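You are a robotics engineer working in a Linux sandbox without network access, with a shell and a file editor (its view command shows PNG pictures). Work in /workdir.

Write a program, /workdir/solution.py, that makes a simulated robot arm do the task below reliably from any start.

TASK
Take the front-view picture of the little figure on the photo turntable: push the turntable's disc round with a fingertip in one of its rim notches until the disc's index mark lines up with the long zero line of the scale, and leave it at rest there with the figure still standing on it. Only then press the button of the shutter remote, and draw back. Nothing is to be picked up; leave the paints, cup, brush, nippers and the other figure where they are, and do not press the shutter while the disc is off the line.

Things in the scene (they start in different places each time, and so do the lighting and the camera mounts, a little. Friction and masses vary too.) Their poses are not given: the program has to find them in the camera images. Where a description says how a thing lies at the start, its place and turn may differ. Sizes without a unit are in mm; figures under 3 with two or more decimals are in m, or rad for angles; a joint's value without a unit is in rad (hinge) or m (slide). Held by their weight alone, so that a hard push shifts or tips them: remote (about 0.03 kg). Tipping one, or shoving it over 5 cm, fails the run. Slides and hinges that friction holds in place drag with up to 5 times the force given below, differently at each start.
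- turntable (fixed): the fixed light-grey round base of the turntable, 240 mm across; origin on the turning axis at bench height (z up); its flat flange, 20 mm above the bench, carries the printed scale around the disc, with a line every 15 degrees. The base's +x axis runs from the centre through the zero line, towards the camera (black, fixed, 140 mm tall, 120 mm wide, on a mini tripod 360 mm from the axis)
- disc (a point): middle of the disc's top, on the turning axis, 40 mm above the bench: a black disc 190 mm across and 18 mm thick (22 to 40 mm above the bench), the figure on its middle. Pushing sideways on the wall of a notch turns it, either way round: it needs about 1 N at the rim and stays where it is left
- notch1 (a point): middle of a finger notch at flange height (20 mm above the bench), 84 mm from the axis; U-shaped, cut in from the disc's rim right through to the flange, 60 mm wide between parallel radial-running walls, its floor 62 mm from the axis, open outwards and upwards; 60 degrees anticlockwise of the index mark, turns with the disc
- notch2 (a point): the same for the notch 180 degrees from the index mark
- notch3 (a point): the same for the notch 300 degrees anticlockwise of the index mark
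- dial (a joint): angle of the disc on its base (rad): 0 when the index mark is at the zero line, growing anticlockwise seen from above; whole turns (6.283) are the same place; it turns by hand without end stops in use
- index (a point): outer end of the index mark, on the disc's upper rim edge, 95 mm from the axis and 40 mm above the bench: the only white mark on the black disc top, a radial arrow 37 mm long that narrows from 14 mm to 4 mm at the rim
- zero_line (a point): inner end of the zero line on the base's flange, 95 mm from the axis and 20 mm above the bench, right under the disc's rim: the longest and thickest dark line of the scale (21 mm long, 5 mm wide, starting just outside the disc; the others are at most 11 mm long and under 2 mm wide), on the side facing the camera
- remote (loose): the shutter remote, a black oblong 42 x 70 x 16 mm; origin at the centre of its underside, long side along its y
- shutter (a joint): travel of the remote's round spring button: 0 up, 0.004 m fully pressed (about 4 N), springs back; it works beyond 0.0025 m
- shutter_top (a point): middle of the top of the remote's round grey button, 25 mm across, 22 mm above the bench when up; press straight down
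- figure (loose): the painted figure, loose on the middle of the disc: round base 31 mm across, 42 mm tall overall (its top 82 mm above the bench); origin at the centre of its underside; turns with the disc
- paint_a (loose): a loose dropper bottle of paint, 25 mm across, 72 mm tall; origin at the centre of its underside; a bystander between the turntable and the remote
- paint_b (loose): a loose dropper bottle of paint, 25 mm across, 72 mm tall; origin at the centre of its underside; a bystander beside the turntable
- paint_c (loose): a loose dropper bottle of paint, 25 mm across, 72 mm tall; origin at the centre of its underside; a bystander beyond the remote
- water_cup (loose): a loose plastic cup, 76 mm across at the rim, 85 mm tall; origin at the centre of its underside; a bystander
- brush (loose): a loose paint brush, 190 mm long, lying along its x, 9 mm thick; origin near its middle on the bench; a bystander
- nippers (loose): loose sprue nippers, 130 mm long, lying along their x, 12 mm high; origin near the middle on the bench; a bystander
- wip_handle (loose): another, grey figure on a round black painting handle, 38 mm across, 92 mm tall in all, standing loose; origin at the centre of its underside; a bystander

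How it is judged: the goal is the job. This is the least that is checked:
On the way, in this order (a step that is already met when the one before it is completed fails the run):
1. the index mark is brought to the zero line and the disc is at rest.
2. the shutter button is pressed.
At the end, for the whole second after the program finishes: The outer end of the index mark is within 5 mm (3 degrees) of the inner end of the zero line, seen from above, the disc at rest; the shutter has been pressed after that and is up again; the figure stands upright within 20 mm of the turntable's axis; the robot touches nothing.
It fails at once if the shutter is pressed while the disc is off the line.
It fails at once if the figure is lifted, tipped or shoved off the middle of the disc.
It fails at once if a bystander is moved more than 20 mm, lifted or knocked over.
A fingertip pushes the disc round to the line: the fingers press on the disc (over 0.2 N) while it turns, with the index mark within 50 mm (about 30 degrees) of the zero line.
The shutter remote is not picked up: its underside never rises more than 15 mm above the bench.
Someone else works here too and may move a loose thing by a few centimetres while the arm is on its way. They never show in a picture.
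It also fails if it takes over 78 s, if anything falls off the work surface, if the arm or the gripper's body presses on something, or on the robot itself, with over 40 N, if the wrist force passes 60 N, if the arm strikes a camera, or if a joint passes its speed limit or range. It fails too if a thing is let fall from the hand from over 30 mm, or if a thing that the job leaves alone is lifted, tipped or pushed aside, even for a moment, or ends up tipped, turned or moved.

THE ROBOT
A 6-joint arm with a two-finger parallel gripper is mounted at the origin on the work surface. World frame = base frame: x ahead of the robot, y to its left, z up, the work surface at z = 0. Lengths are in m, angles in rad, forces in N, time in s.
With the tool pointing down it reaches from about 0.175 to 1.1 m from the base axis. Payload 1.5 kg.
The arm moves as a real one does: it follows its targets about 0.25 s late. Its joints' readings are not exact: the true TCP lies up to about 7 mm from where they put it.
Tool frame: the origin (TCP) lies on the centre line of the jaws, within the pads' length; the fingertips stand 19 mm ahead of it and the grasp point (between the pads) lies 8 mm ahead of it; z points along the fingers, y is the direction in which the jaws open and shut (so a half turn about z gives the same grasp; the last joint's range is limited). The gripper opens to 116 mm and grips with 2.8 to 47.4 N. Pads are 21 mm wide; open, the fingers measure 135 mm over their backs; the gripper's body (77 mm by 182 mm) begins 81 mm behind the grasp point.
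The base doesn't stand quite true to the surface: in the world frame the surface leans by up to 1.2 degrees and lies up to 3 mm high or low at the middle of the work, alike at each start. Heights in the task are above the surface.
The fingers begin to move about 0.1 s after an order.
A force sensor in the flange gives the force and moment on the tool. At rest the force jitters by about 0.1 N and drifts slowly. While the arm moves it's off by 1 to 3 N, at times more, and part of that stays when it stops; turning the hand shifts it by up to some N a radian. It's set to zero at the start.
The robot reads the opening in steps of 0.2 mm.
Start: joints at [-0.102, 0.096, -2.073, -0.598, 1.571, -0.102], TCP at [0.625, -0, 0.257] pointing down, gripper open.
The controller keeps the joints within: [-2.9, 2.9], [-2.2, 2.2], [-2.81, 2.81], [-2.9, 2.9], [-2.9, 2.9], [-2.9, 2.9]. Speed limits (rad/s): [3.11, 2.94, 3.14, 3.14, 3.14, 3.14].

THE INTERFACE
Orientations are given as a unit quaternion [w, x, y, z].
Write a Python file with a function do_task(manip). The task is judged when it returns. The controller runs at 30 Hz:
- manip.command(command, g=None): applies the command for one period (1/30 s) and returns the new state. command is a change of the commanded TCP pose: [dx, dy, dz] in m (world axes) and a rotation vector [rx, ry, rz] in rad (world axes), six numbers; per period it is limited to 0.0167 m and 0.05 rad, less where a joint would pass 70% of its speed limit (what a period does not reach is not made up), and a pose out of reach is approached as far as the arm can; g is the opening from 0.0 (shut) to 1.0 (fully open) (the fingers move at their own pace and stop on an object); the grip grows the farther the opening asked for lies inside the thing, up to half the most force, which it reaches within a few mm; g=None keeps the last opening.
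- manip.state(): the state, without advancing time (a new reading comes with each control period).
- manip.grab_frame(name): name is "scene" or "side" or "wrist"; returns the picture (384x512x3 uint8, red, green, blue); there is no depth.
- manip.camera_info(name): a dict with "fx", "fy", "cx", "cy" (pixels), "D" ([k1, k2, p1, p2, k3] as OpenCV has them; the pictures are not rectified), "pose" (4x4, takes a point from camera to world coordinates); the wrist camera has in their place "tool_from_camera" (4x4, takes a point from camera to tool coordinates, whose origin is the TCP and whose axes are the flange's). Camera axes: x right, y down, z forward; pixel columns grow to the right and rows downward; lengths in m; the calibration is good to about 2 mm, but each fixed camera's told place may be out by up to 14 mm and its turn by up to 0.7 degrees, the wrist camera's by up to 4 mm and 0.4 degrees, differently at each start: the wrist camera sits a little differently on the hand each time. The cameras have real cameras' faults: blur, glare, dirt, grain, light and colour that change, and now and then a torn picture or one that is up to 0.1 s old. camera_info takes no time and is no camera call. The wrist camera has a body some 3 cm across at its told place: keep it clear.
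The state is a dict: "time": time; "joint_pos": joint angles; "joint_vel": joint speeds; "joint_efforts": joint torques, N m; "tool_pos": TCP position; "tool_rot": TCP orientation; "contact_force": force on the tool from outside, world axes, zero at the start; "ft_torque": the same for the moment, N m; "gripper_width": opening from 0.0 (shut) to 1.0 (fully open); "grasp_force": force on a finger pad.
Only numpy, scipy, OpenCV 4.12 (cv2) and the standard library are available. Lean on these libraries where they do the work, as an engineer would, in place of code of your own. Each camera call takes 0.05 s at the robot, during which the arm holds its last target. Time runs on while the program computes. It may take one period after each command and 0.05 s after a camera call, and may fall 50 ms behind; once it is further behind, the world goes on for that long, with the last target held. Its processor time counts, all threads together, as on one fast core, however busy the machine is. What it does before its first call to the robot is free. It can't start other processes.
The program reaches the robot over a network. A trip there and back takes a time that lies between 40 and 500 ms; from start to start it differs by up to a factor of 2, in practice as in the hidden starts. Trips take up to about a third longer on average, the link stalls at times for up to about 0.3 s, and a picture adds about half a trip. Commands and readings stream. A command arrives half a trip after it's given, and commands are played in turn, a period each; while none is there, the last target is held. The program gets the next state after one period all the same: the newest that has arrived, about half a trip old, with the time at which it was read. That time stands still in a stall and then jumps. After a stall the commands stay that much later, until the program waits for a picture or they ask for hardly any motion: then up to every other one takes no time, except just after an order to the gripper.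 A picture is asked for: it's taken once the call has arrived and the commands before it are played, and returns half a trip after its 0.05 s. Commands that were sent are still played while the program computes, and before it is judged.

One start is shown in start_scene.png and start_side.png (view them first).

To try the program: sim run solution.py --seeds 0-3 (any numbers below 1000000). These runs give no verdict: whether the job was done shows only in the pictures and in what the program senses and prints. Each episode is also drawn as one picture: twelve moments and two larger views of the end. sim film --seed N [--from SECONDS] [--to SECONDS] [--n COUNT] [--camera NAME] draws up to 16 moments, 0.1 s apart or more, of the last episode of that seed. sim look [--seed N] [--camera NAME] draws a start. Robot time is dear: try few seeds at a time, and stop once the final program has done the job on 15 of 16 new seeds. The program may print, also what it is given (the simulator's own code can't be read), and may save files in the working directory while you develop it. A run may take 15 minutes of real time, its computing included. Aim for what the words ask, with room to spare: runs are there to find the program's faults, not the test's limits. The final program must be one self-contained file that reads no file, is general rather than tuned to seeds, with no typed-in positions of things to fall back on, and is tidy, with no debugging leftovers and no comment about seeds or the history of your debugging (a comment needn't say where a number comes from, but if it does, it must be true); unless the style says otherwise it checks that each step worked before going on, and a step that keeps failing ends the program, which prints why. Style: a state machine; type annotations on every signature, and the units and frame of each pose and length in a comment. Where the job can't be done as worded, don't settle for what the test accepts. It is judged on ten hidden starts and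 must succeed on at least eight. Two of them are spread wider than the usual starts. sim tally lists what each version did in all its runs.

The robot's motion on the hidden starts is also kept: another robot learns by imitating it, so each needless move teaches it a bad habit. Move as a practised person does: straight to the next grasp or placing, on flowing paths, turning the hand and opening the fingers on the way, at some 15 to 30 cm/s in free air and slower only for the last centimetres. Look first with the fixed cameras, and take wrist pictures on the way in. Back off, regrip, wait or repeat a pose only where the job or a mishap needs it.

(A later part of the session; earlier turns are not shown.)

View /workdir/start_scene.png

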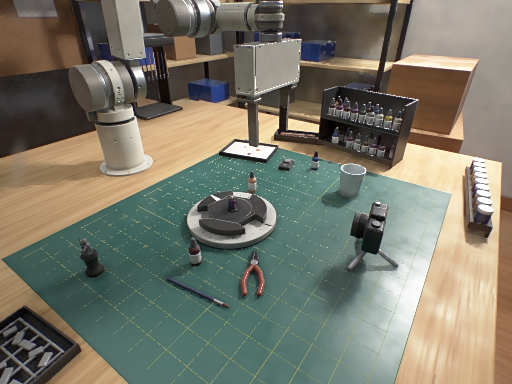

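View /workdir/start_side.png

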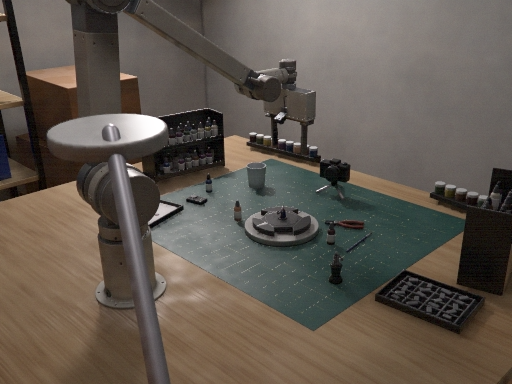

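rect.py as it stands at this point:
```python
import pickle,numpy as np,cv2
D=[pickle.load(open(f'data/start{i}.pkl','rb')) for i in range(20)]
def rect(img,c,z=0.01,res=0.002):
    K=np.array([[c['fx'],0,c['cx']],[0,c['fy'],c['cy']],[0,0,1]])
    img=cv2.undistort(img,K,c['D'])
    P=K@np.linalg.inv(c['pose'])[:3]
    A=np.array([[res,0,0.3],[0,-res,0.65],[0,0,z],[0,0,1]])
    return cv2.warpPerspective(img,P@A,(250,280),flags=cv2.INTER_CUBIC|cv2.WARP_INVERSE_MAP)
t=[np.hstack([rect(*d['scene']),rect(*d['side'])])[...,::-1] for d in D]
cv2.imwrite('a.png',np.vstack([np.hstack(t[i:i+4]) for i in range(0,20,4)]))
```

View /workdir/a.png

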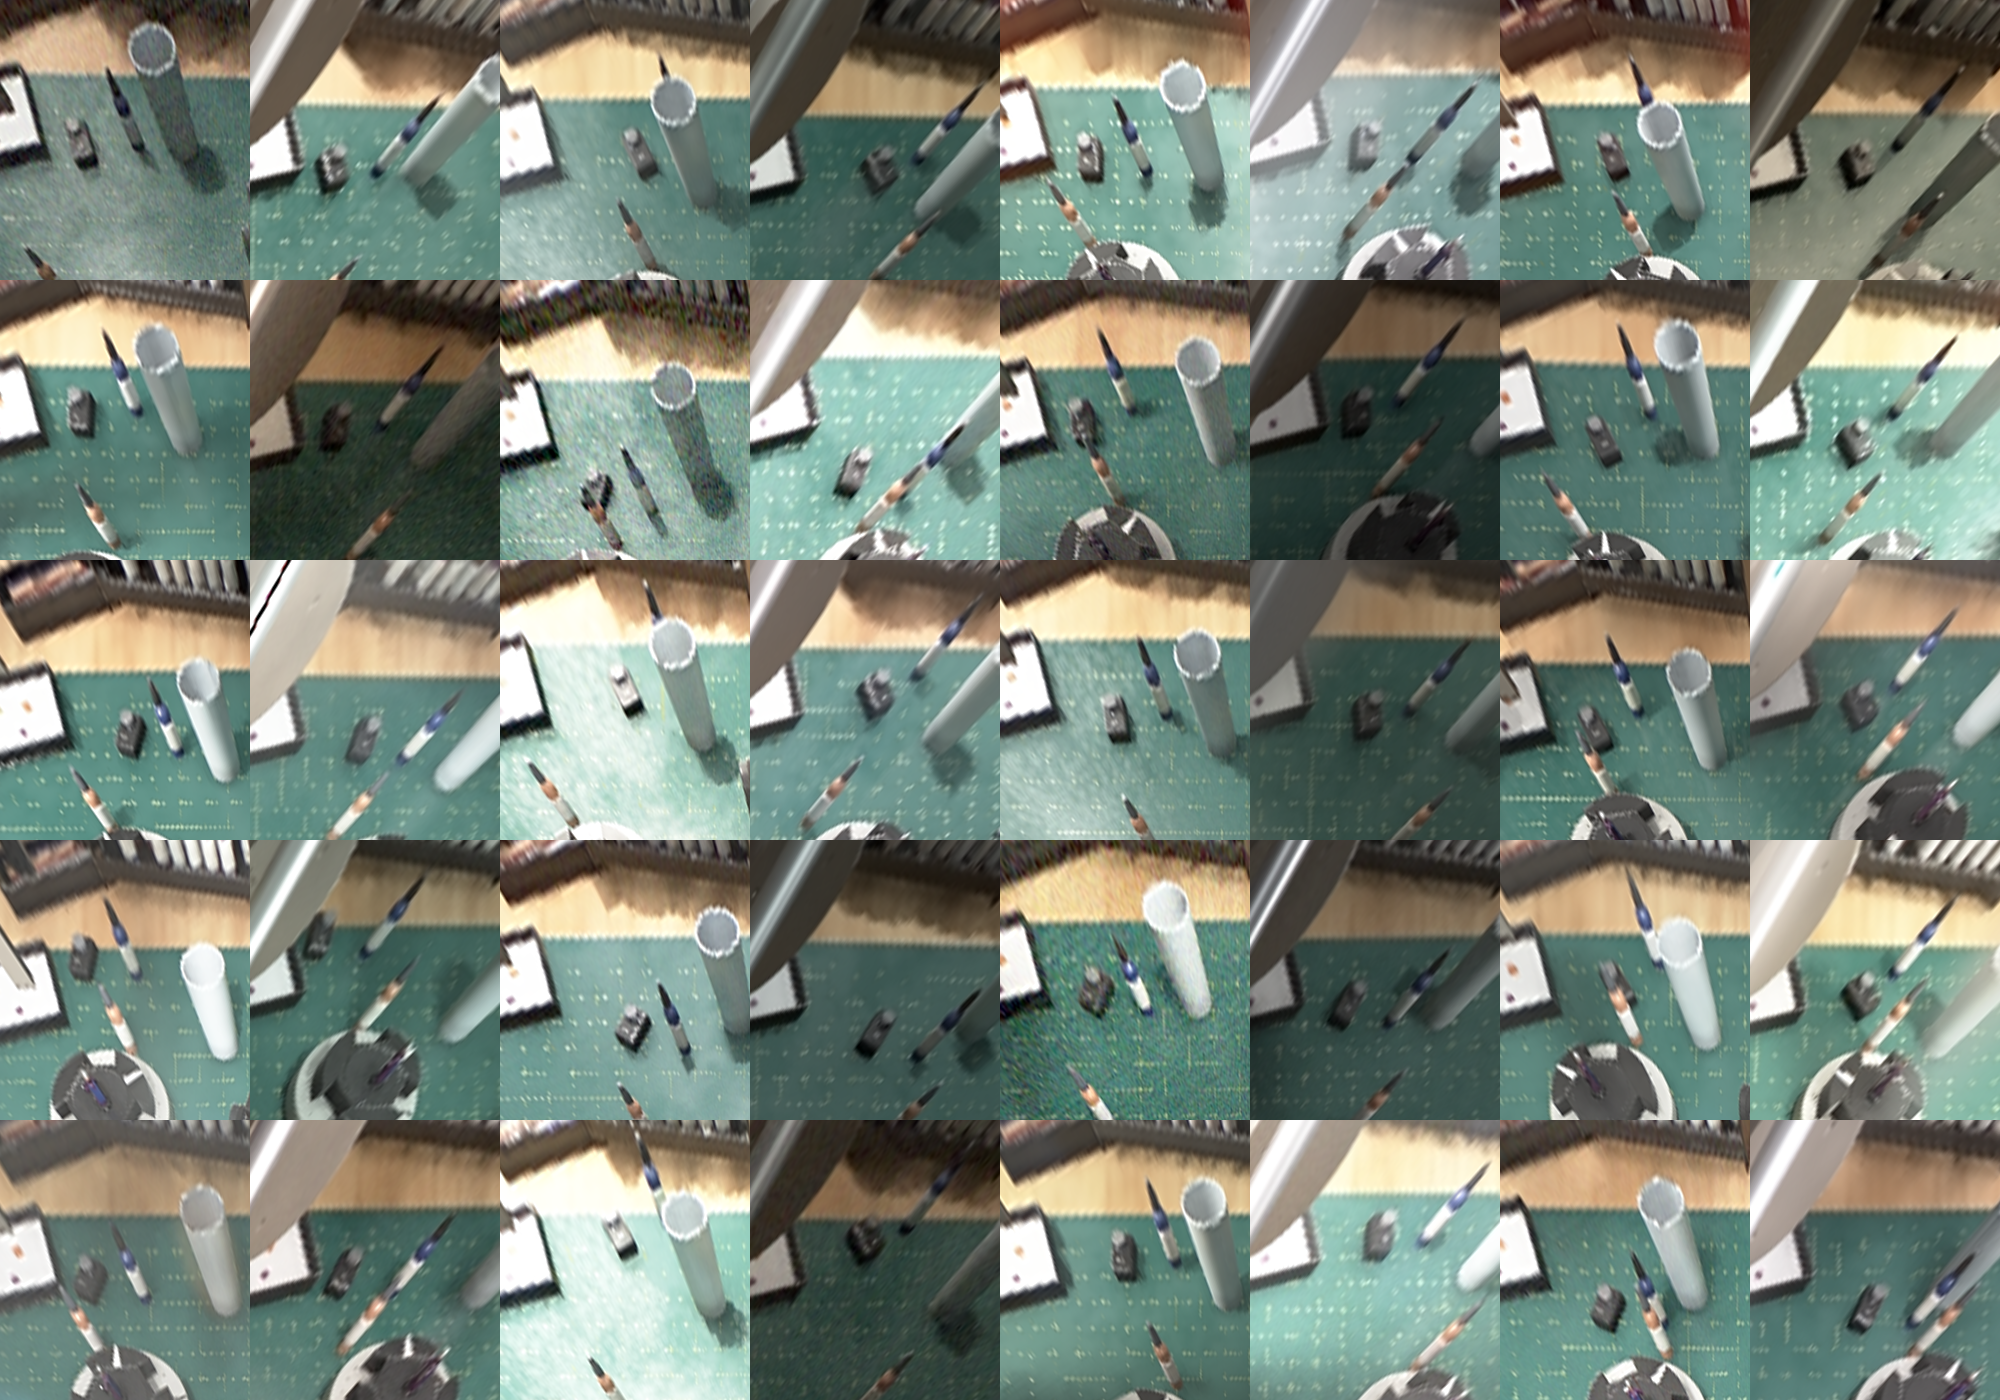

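```bash
cd /workdir; cat > vis.py <<'E'
from __future__ import annotations

from dataclasses import dataclass, replace
from enum import Enum, auto
from typing import Any, Callable

import cv2
import numpy as np
from scipy.ndimage import gaussian_filter1d, maximum_filter
from scipy.optimize import least_squares
from scipy.spatial.transform import Rotation

Array = np.ndarray

# Turntable: m, heights above the bench, radii from the turning axis.
FLANGE_R, FLANGE_Z = 0.120, 0.020
DISC_R, DISC_UNDER_Z, DISC_TOP_Z = 0.095, 0.022, 0.040
NOTCH_FLOOR_R, NOTCH_HALF = 0.062, 0.030
NOTCH_ANGLES = np.radians([60.0, 180.0, 300.0])  # rad, anticlockwise of the index mark
# Remote: m, in its own frame (origin under its middle, y along it).
REMOTE_HALF_X, REMOTE_HALF_Y, REMOTE_TOP_Z = 0.021, 0.035, 0.016
BUTTON_R, BUTTON_TOP_Z, BUTTON_TRAVEL = 0.0125, 0.022, 0.004
# Hand: m, tool frame.
TIP_AHEAD, PAD_HALF_X, FINGER_THICK, FULL_OPENING = 0.019, 0.0105, 0.0095, 0.116
BODY_Z, BODY_HALF_X, BODY_HALF_Y = -0.073, 0.0385, 0.091


def wrap(angle: float) -> float:
    """The same angle (rad) within half a turn of zero."""
    return float((angle + np.pi) % (2 * np.pi) - np.pi)


def heading(angle: Any) -> Array:
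    """Level unit vector(s) at `angle` (rad) anticlockwise of x."""
    return np.stack([np.cos(angle), np.sin(angle), np.zeros_like(angle)], axis=-1)


def turned(points: Array, angle: float) -> Array:
    """Points or directions (N x 3) turned by `angle` (rad) about z."""
    c, s = np.cos(angle), np.sin(angle)
    return points @ np.array([[c, s, 0.0], [-s, c, 0.0], [0.0, 0.0, 1.0]])


def tool_pose(state: dict) -> Array:
    """World-from-tool transform (4 x 4, m) of a state."""
    pose = np.eye(4)
    pose[:3, :3] = Rotation.from_quat(np.roll(state["tool_rot"], -1)).as_matrix()
    pose[:3, 3] = state["tool_pos"]
    return pose


class View:
    """An undistorted picture together with the place it was taken from."""

    def __init__(self, picture: Array, info: dict, state: dict) -> None:
        matrix = np.array([[info["fx"], 0, info["cx"]], [0, info["fy"], info["cy"]], [0, 0, 1.0]])
        if np.any(info["D"]):
            picture = cv2.undistort(picture, matrix, np.asarray(info["D"], float))
        self.rgb = picture.astype(np.float32)
        # Red parts the green mat best from the grey things on it.
        self.shade = np.sqrt(cv2.GaussianBlur(self.rgb @ np.float32([0.6, 0.2, 0.2]), (0, 0), 0.8))
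        self.clear = np.zeros(picture.shape[:2], np.float32)  # 1 where the scene shows
        self.clear[3:-3, 3:-3] = 1.0
        hand = tool_pose(state)
        on_wrist = "tool_from_camera" in info
        pose = hand @ info["tool_from_camera"] if on_wrist else np.asarray(info["pose"])
        self.eye = pose[:3, 3]  # m, world
        self.projection = matrix @ np.linalg.inv(pose)[:3]
        if on_wrist:
            self._mask_hand(hand, state["gripper_width"] * FULL_OPENING / 2)

    def _mask_hand(self, hand: Array, half_gap: float) -> None:
        """Blank the fingers and the body; `hand` is world-from-tool, `half_gap` in m."""
        slack = 0.004  # m, for the error of the camera's mount
        solids = [[(x, y, z) for x in (-0.07, BODY_HALF_X + slack) for y in (-BODY_HALF_Y, BODY_HALF_Y)
                   for z in (BODY_Z, BODY_Z - 0.02)]]
        for side in (-1, 1):
            solids.append([(x, side * y, z) for x in (-PAD_HALF_X - slack, PAD_HALF_X + slack)
                           for z, thick in ((TIP_AHEAD + slack, FINGER_THICK), (BODY_Z, 2 * FINGER_THICK))
                           for y in (half_gap - slack, half_gap + thick + slack)])
        for corners in solids:
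            pixels = self.project(np.array(corners) @ hand[:3, :3].T + hand[:3, 3])
            cv2.fillConvexPoly(self.clear, cv2.convexHull(pixels.astype(np.int32)), 0.0)

    def project(self, points: Array) -> Array:
        """Pixels of points (... x 3, m, world)."""
        rays = points @ self.projection[:, :3].T + self.projection[:, 3]
        return rays[..., :2] / np.maximum(rays[..., 2:], 1e-3)

    def sample(self, layer: Array, points: Array) -> Array:
        """Values of a layer of this picture at points (M x N x 3, m, world)."""
        return cv2.remap(layer, self.project(points).astype(np.float32), None, cv2.INTER_LINEAR)

    def from_above(self, layer: Array, corner: Array, cell: float, size: tuple[int, int]) -> Array:
        """A layer laid on the level plane through `corner` (m, world): columns along x, rows along y, `cell` m each."""
        grid = np.array([[cell, 0, corner[0]], [0, cell, corner[1]], [0, 0, corner[2]], [0, 0, 1]])
        return cv2.warpPerspective(layer, self.projection @ grid, size, flags=cv2.INTER_LINEAR | cv2.WARP_INVERSE_MAP)


# An outline is an N x 6 array: points (m) on edges, then their unit normals, which point to the lighter side.

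def line_edge(start: tuple, end: tuple, z: float, normal: tuple, count: int) -> Array:
    """Outline of a straight level edge from `start` to `end` (x, y in m) at height `z` (m)."""
    points = np.linspace((*start, z), (*end, z), count)
    return np.hstack([points, np.tile(np.array([*normal, 0.0]) / np.hypot(*normal), (count, 1))])


def arc_edge(radius: float, z: float, angles: Array, outwards: float) -> Array:
    """Outline of an arc about the origin (m, rad); `outwards` is 1 if it is lighter outside, else -1."""
    return np.hstack([radius * heading(angles) + (0, 0, z), outwards * heading(angles)])


def placed(outline: Array, origin: Array, angle: float) -> Array:
    """An outline turned by `angle` (rad) about z and moved to `origin` (m)."""
    return np.hstack([turned(outline[:, :3], angle) + origin, turned(outline[:, 3:], angle)])


def facing(outline: Array, eye: Array) -> Array:
    """Which points' normals face `eye` (m, the outline's frame)."""
    return np.sum((eye - outline[:, :3]) * outline[:, 3:], axis=1) > 0


def edge_support(view: View, outlines: Array, reach: float) -> tuple[Array, Array]:
    """For outlines (M x N x 6, world): the step in shade (-1..1) across +-`reach` m at each point, and if it shows."""
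    light, dark = (outlines[..., :3] + sign * reach * outlines[..., 3:] for sign in (1, -1))
    step = view.sample(view.shade, light) - view.sample(view.shade, dark)
    shows = view.sample(view.clear, light) * view.sample(view.clear, dark) > 0.99
    return shows * step / (np.abs(step) + 1.0), shows


def find_edges(view: View, outline: Array, reach: float) -> tuple[Array, Array, Array]:
    """Search +-`reach` m along an outline's normals (world): the edges' pixels, which were found, which could show."""
    offsets = np.linspace(-reach, reach, 2 * int(reach / 0.0004) + 1)
    points = outline[:, None, :3] + offsets[None, :, None] * outline[:, None, 3:]
    shows = view.sample(view.clear, points).min(axis=1) > 0.99
    pitch = offsets[1] - offsets[0]
    slope = gaussian_filter1d(view.sample(view.shade, points), 1.2, axis=1, order=1, mode="nearest") * 0.001 / pitch
    best = np.argmax(slope * (1 - 0.3 * (offsets / reach) ** 2), axis=1).clip(1, len(offsets) - 2)
    before, peak, after = (slope[np.arange(len(best)), best + k] for k in (-1, 0, 1))
    offset = offsets[best] + pitch * np.clip(0.5 * (before - after) / np.minimum(before - 2 * peak + after, -1e-6), -1, 1)
    found = shows & (peak > 0.15) & (np.abs(offset) < reach - 2 * pitch)
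    return view.project(outline[:, :3] + offset[:, None] * outline[:, 3:]), found, shows


def fit_outline(view: View, model: Callable[[Array], Array], guess: Array, spread: Array,
                reaches: tuple[float, ...]) -> tuple[Array, Array, Array]:
    """Fit `model` (parameters -> world outline) to a picture's edges, searching ever narrower `reaches` (m).

    `spread` is how far each parameter may be off `guess`. Returns the parameters, which points lie on an
    edge and which could show.
    """
    x = np.zeros(len(guess) + 1)  # parameters in units of spread, then the pixels by which light areas bloom
    for reach in reaches:
        outline = model(guess + spread * x[:-1])
        pixels, found, shows = find_edges(view, outline, reach)
        here = view.project(outline[:, :3])
        along = view.project(outline[:, :3] + 0.001 * np.cross(outline[:, 3:], (0, 0, 1.0))) - here
        across = along[:, ::-1] * (1, -1) / np.linalg.norm(along, axis=1, keepdims=True)
        across *= np.sign(np.sum(across * (view.project(outline[:, :3] + 0.001 * outline[:, 3:]) - here), axis=1))[:, None]

        def misses(y: Array) -> Array:
            """Pixels from each model point to its edge."""
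            return np.sum((view.project(model(guess + spread * y[:-1])[:, :3]) - pixels) * across, axis=1) + 0.5 * y[-1]

        # The model is close to linear within one search.
        start, miss = x, misses(x)
        jacobian = np.stack([(misses(x + 1e-3 * e) - miss) / 1e-3 for e in np.eye(len(x))], axis=1)
        rows = np.vstack([jacobian[found], np.eye(len(x))])
        x = least_squares(lambda y: rows @ (y - start) + np.r_[miss[found], start], start, lambda y: rows.copy(),
                          loss="cauchy", f_scale=reach / 0.004, max_nfev=12).x
    return guess + spread * x[:-1], found & (np.abs(misses(x)) < 1.2), shows


def share(hit: Array, shows: Array, least: int) -> float:
    """Share of the visible points that lie on an edge; 0 if fewer than `least` show."""
    return float(hit.sum() / shows.sum()) if shows.sum() >= least else 0.0


# ---------------------------------------------------------------- the turntable

FLANGE_EDGE = arc_edge(FLANGE_R, FLANGE_Z, np.radians(np.arange(0, 360, 3.0)), -1)
ZERO_EDGE = np.vstack([line_edge((0.099, s * 0.0025), (0.115, s * 0.0025), FLANGE_Z, (0, s), 10) for s in (-1, 1)])
INDEX_EDGE = np.vstack([line_edge((0.061, s * 0.0066), (0.092, s * 0.0024), DISC_TOP_Z, (-0.135, -s), 14) for s in (-1, 1)])
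DISC_EDGE = np.vstack([placed(edge, np.zeros(3), angle) for angle in NOTCH_ANGLES for edge in (
    line_edge((NOTCH_FLOOR_R, -0.025), (NOTCH_FLOOR_R, 0.025), DISC_TOP_Z, (1, 0), 12),
    line_edge((0.066, NOTCH_HALF), (0.087, NOTCH_HALF), DISC_TOP_Z, (0, -1), 10),
    line_edge((0.066, -NOTCH_HALF), (0.087, -NOTCH_HALF), DISC_TOP_Z, (0, 1), 10),
    arc_edge(DISC_R, DISC_TOP_Z, np.radians(np.r_[22:54:3.0, 68:100:3.0]), 1))])


@dataclass(frozen=True)
class Turntable:
    origin: Array  # m, world: the axis at bench height
    zero: float  # rad, world heading of the zero line
    index: float  # rad, world heading of the index mark
    zero_seen: bool = False
    index_seen: bool = False

    @property
    def dial(self) -> float:
        """Angle of the index mark anticlockwise of the zero line (rad)."""
        return wrap(self.index - self.zero)


def find_axis(view: View) -> Array:
    """Roughly where the turntable's axis meets the bench (m, world): the best light ring in a wrist picture."""
    cell, size = 0.003, 240
    corner = np.array([*(view.eye[:2] - cell * size / 2), FLANGE_Z])
    plan = view.from_above(view.shade, corner, cell, (size, size))
    clear = cv2.erode(view.from_above(view.clear, corner, cell, (size, size)), np.ones((3, 3)))
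    slopes = [cv2.Sobel(plan, cv2.CV_32F, dx, 1 - dx) / 8 for dx in (1, 0)]
    weight = clear / (np.hypot(*slopes) + 0.5)
    y, x = np.mgrid[-46:47, -46:47] * cell
    radius = np.hypot(x, y) + 1e-9
    ring = np.exp(-0.5 * ((radius - FLANGE_R) / cell) ** 2) / radius
    votes = sum(cv2.filter2D(slope * weight, -1, -ring * offset, borderType=cv2.BORDER_CONSTANT)
                for slope, offset in zip(slopes, (x, y)))
    return np.array([*(corner[:2] + cell * np.array(cv2.minMaxLoc(votes)[3])), 0.0])


def sweep(view: View, outline: Array, origin: Array, angles: Array, reach: float, expected: float) -> Array:
    """How well an outline at `origin` (m, world) fits at each of `angles` (rad); hidden points count as `expected`."""
    support, shows = edge_support(view, np.stack([placed(outline, origin, a) for a in angles]), reach)
    return np.where(shows, support, expected).mean(axis=1)


def see_turntable(view: View, known: Turntable | None) -> Turntable | None:
    """The turntable in a wrist picture; `known` is what is expected, if anything. None if it does not fit."""
    origin = find_axis(view) if known is None else known.origin
    origin, _, _ = fit_outline(view, lambda p: placed(FLANGE_EDGE, p, 0.0), origin, np.array([0.01, 0.01, 0.004]),
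                               (0.010, 0.004))
    all_round = np.radians(np.arange(0, 360, 1.0))
    angles = all_round if known is None else known.zero + np.radians(np.arange(-6, 6.1, 0.5))
    zero = angles[np.argmax(sweep(view, ZERO_EDGE, origin, angles, 0.002, 0.1))]
    notches = np.tile(sweep(view, DISC_EDGE, origin, all_round[:120], 0.002, 0.2), 3)
    mark = sweep(view, INDEX_EDGE, origin, all_round, 0.002, 0.2)
    score = 2 * notches + mark
    if known is not None:
        score += 0.2 * np.cos(all_round - known.index)
    index = all_round[np.argmax(score)]

    # Where a wall of the disc faces the camera, its dark side merges with its shadow: leave those out.
    disc_edge = DISC_EDGE[~facing(placed(DISC_EDGE, origin, index), view.eye)]
    parts = (FLANGE_EDGE, ZERO_EDGE, disc_edge, INDEX_EDGE)

    def model(p: Array) -> Array:
        """p: origin (m, world), headings of zero line and index mark (rad), slope of the bench along x and y."""
        outline = np.vstack([placed(part, p[:3], angle) for part, angle in zip(parts, (0.0, p[3], p[4], p[4]))])
        outline[:, 2] += (outline[:, :2] - p[:2]) @ p[5:]
        return outline

    p, hit, shows = fit_outline(view, model, np.r_[origin, zero, index, 0, 0],
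                                np.array([0.01, 0.01, 0.01, 0.1, 0.1, 0.004, 0.004]), (0.004, 0.0024))
    cuts = np.cumsum([len(part) for part in parts])[:-1]
    flange, line, disc, arrow = (share(h, s, least) for h, s, least in
                                 zip(np.split(hit, cuts), np.split(shows, cuts), (20, 8, 15, 10)))
    DEBUG.update(out=model(p), hit=hit, shows=shows, q=(flange, line, disc, arrow), p=p)
    if flange < 0.5 or max(disc, arrow) < 0.5:
        return None
    return Turntable(p[:3], p[3], p[4], line > 0.6, arrow > 0.6)


# ---------------------------------------------------------------- the remote

def spot_remotes(views: list[View], turntable: Turntable) -> list[Array]:
    """Places (m, world, on the bench) where the fixed cameras show a small dark colourless thing, best first."""
    cell, size = 0.005, (180, 280)
    corner = np.array([0.15, -0.70, REMOTE_TOP_Z / 2])  # the bench within the arm's reach
    y, x = np.mgrid[-13:14, -13:14] * cell
    radius, bearing = np.hypot(x, y), np.arctan2(y, x)
    masks = [radius < 0.02] + [(np.abs(radius - 0.053) < 0.01) & (np.cos(bearing - a) > 0.92) for a in np.arange(8) * np.pi / 4]
    scores = []
    for view in views:
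        red, green, _ = cv2.split(np.log(view.from_above(view.rgb, corner, cell, size) + 8))
        matness = 1.5 * green - red
        middle, *around = (cv2.filter2D(matness, -1, np.float32(mask / mask.sum())) for mask in masks)
        contrast = np.sort(np.stack(around) - middle, axis=0)[1:4].mean(axis=0)
        shows = cv2.erode(view.from_above(view.clear, corner, cell, size), np.ones((15, 15))) > 0.99
        scores.append(np.clip(contrast, 0, None) * shows)
    # The two cameras may disagree by some centimetres.
    near = [cv2.dilate(score, cv2.getStructuringElement(cv2.MORPH_ELLIPSE, (15, 15))) for score in scores]
    total = cv2.GaussianBlur(np.sqrt((near[0] + 0.02) * (near[1] + 0.02)), (0, 0), 2.0)
    rows, columns = np.nonzero((total == maximum_filter(total, 21)) & (total > 0.05))
    order = np.argsort(-total[rows, columns])
    places = [np.array([corner[0] + cell * columns[i], corner[1] + cell * rows[i], turntable.origin[2]]) for i in order]
    DEBUG.update(total=total, sc=[(p, total[rows[i], columns[i]]) for p, i in zip(places, order) if np.linalg.norm(p - turntable.origin) > FLANGE_R + REMOTE_HALF_Y])
    return [p for p in places if np.linalg.norm(p - turntable.origin) > FLANGE_R + REMOTE_HALF_Y]

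DEBUG={}
E
cat > t1.py <<'E'
import pickle,numpy as np,cv2,time,glob
from vis import *
np.set_printoptions(precision=4,suppress=True,linewidth=200)
T=[]
for i in range(20):
    d=pickle.load(open(f'data/start{i}.pkl','rb'))
    t0=time.process_time()
    v=View(*d['wrist'],d['state']); t=see_turntable(v,None); t1=time.process_time()
    r=spot_remotes([View(*d[n],d['state']) for n in ('scene','side')],t); t2=time.process_time()
    print(i,DEBUG['p'],round(np.degrees(t.dial)),np.round(DEBUG['q'],2),'%.2f %.2f'%(t1-t0,t2-t1),[(np.round(p[:2],2).tolist(),round(float(s),2)) for p,s in DEBUG['sc'][:3]])
    im=(d['wrist'][0][...,::-1]*(0.6+0.4*v.clear[...,None])).astype(np.uint8).copy()
    for u,h,s in zip(v.project(DEBUG['out'][:,:3]),DEBUG['hit'],DEBUG['shows']):
        cv2.circle(im,tuple(np.round(u).astype(int).tolist()),1,(0,255,0) if h else (0,0,255) if s else (255,0,0),-1)
    T.append(im)
cv2.imwrite('a.png',np.vstack([np.hstack(T[i:i+4]) for i in range(0,12,4)]))
E
OMP_NUM_THREADS=1 python3 t1.py
```

View /workdir/a.png

```text
0 [ 0.5265 -0.0952 -0.0066  0.3237  2.2871 -0.0004  0.0275] 112 [0.98 1.   0.62 0.  ] 0.05 0.08 [([0.43, -0.34], 0.66), ([0.7, -0.21], 0.63), ([0.47, 0.32], 0.54)]
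1 [ 0.5925 -0.0177 -0.0078  6.2223  4.4775 -0.0151  0.0372] -100 [1.   1.   0.91 1.  ] 0.04 0.07 [([0.73, -0.2], 0.62), ([0.43, -0.4], 0.58), ([0.57, 0.31], 0.47)]
Traceback (most recent call last):
  File "/workdir/t1.py", line 9, in <module>
    r=spot_remotes([View(*d[n],d['state']) for n in ('scene','side')],t); t2=time.process_time()
  File "/workdir/vis.py", line 285, in spot_remotes
    places = [np.array([corner[0] + cell * columns[i], corner[1] + cell * rows[i], turntable.origin[2]]) for i in order]
                                                                                   ^^^^^^^^^^^^^^^^
AttributeError: 'NoneType' object has no attribute 'origin'
```

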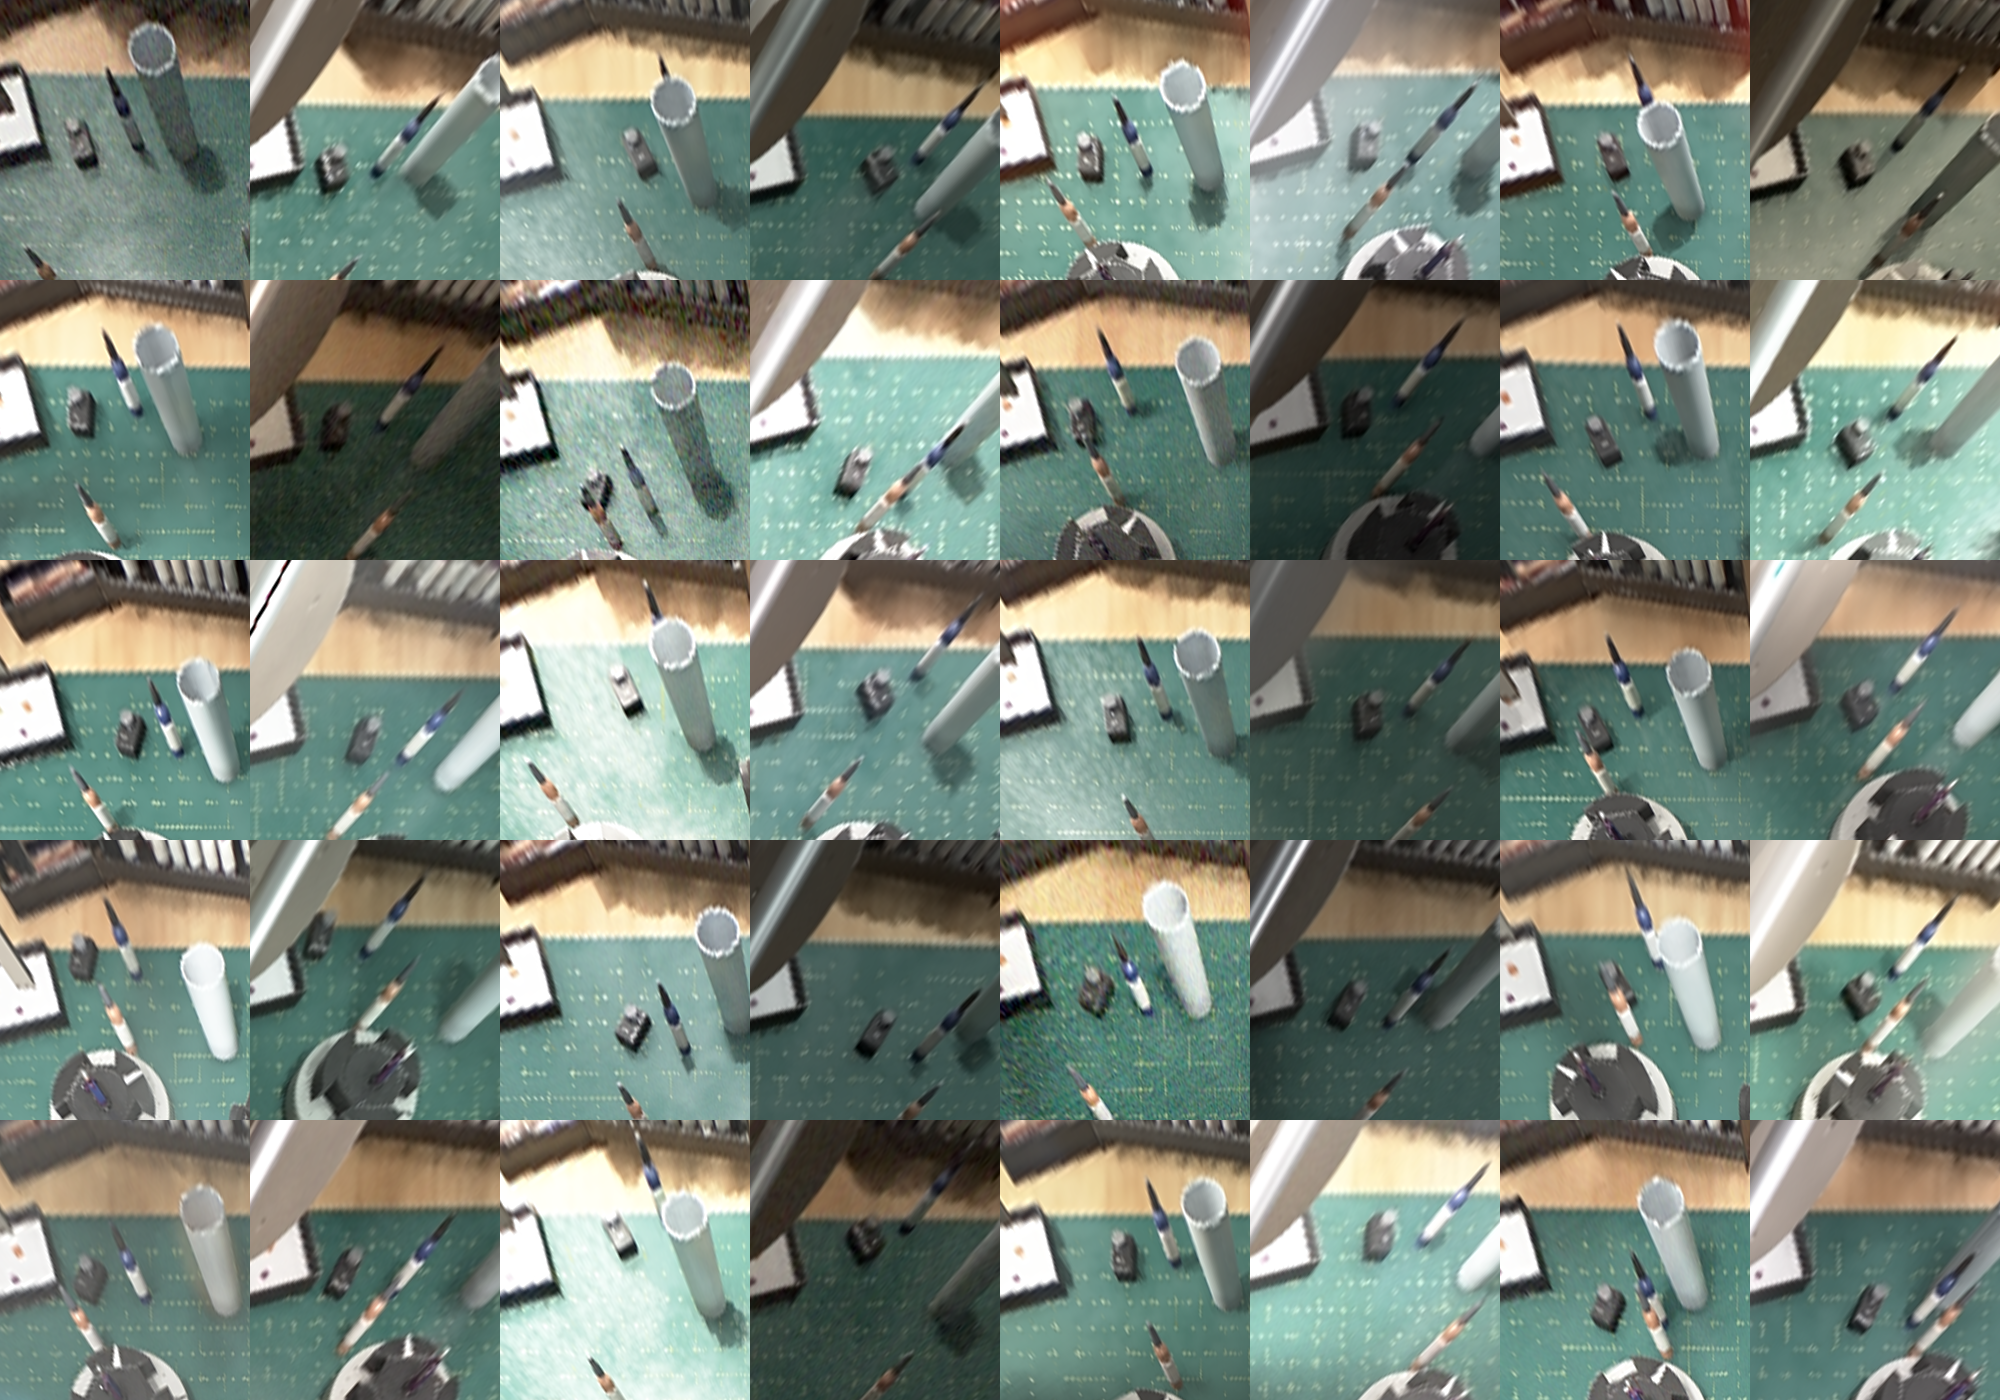

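```bash
cd /workdir; sed -i 's/t1=time.process_time()$/t1=time.process_time(); ok=t is not None; t=t or Turntable(DEBUG["p"][:3],0,0)/' t1.py; OMP_NUM_THREADS=1 python3 t1.py
```

View /workdir/a.png

```text
0 [ 0.5265 -0.0952 -0.0066  0.3237  2.2871 -0.0004  0.0275] 112 [0.98 1.   0.62 0.  ] 0.05 0.08 [([0.43, -0.34], 0.66), ([0.7, -0.21], 0.63), ([0.47, 0.32], 0.54)]
1 [ 0.5925 -0.0177 -0.0078  6.2223  4.4775 -0.0151  0.0372] -100 [1.   1.   0.91 1.  ] 0.04 0.07 [([0.73, -0.2], 0.62), ([0.43, -0.4], 0.58), ([0.57, 0.31], 0.47)]
2 [ 0.5528  0.0198 -0.0085  0.2686  2.0493 -0.0001  0.0017] 0 [1.   1.   0.41 0.  ] 0.04 0.06 [([0.76, -0.07], 0.78), ([0.44, -0.34], 0.69), ([0.19, 0.29], 0.52)]
3 [ 0.6048  0.0096 -0.0049  0.0932  2.3113 -0.0009  0.0364] 127 [1.  1.  0.9 1. ] 0.04 0.06 [([0.76, -0.15], 0.79), ([0.52, 0.31], 0.72), ([0.28, 0.26], 0.71)]
4 [ 0.5064 -0.0374 -0.0144  5.9361  5.0969  0.0002  0.0006] 0 [1.  1.  0.4 0.3] 0.03 0.05 [([0.57, -0.24], 0.66), ([0.47, 0.36], 0.64), ([0.38, -0.34], 0.63)]
5 [ 0.5157 -0.0185 -0.0114  5.9925  1.7661 -0.0004  0.0003] 118 [1.   1.   0.67 0.  ] 0.04 0.07 [([0.41, -0.4], 0.79), ([0.62, -0.2], 0.65), ([0.49, 0.23], 0.54)]
6 [ 0.5368  0.0486 -0.0044  6.0833  0.8825 -0.0005  0.0199] 62 [1. 1. 0. 1.] 0.04 0.07 [([0.45, -0.37], 0.66), ([0.66, -0.13], 0.65), ([0.49, 0.38], 0.57)]
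7 [ 0.5459 -0.0103 -0.007   0.3178  1.6433 -0.0011  0.0164] 76 [1.   1.   0.91 0.88] 0.04 0.06 [([0.73, -0.12], 0.61), ([0.51, 0.31], 0.58), ([0.4, -0.35], 0.5)]
8 [ 0.5533 -0.0054 -0.008   0.1705  2.0153 -0.0006  0.002 ] 106 [1.   1.   0.87 0.  ] 0.04 0.06 [([0.72, -0.15], 0.69), ([0.43, -0.37], 0.63), ([0.59, -0.16], 0.52)]
9 [ 0.5202 -0.0223 -0.0106  0.2082  2.7746 -0.0001  0.0003] 0 [1.   1.   0.44 0.  ] 0.04 0.06 [([0.38, -0.35], 0.64), ([0.68, -0.14], 0.6), ([0.56, 0.36], 0.49)]
10 [ 0.5693 -0.0972 -0.0115  5.9888  2.3957 -0.0009  0.0206] 154 [1.   1.   0.88 0.  ] 0.04 0.06 [([0.54, 0.31], 0.51), ([0.66, -0.27], 0.51), ([0.42, -0.37], 0.51)]
11 [ 0.5658  0.0531 -0.0077  0.1186  1.6991 -0.0005  0.0194] 91 [1.   1.   0.65 0.  ] 0.04 0.06 [([0.43, -0.37], 0.64), ([0.73, -0.09], 0.62), ([0.5, 0.34], 0.41)]
12 [ 0.512   0.1116 -0.0042  5.9     0.5289 -0.0004  0.0431] 52 [1. 1. 1. 1.] 0.04 0.07 [([0.57, -0.08], 0.63), ([0.41, -0.32], 0.59), ([0.38, 0.31], 0.4)]
13 [ 0.5597 -0.0902 -0.0091  5.9055  4.188  -0.      0.0001] 0 [1.   1.   0.47 0.  ] 0.04 0.07 [([0.4, -0.36], 0.64), ([0.62, -0.3], 0.63), ([0.26, 0.28], 0.59)]
14 [ 0.5823 -0.0703 -0.0087  0.2769  1.9095 -0.0005  0.0295] 94 [1.   1.   0.83 1.  ] 0.04 0.07 [([0.76, -0.18], 0.79), ([0.43, -0.37], 0.67), ([0.29, 0.3], 0.64)]
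15 [ 0.5238  0.1075 -0.0071  5.9075  2.6148 -0.0007  0.0612] 171 [1.   1.   0.96 0.  ] 0.04 0.08 [([0.6, -0.1], 0.71), ([0.41, -0.37], 0.62), ([0.53, 0.34], 0.49)]
16 [ 0.5473  0.0567 -0.004   0.2381  1.6091 -0.0006  0.0122] 79 [1.  1.  0.9 0. ] 0.04 0.07 [([0.75, -0.06], 0.6), ([0.46, -0.34], 0.45), ([0.5, 0.34], 0.36)]
17 [ 0.5546 -0.0889 -0.0077  6.1551  3.7652 -0.0002  0.0015] -137 [1.   1.   0.85 0.  ] 0.04 0.07 [([0.43, -0.4], 0.64), ([0.67, -0.26], 0.56), ([0.38, 0.31], 0.51)]
18 [ 0.5875 -0.0231 -0.0054  5.9342  0.964  -0.0267  0.0428] 75 [1.   1.   0.91 1.  ] 0.04 0.07 [([0.43, -0.4], 0.6), ([0.68, -0.2], 0.56), ([0.56, 0.38], 0.5)]
19 [ 0.6095  0.0299 -0.0072  5.9149  0.9611 -0.0128  0.0254] 76 [1.   1.   0.95 1.  ] 0.04 0.07 [([0.44, -0.37], 0.7), ([0.68, -0.15], 0.66), ([0.52, 0.26], 0.51)]
```

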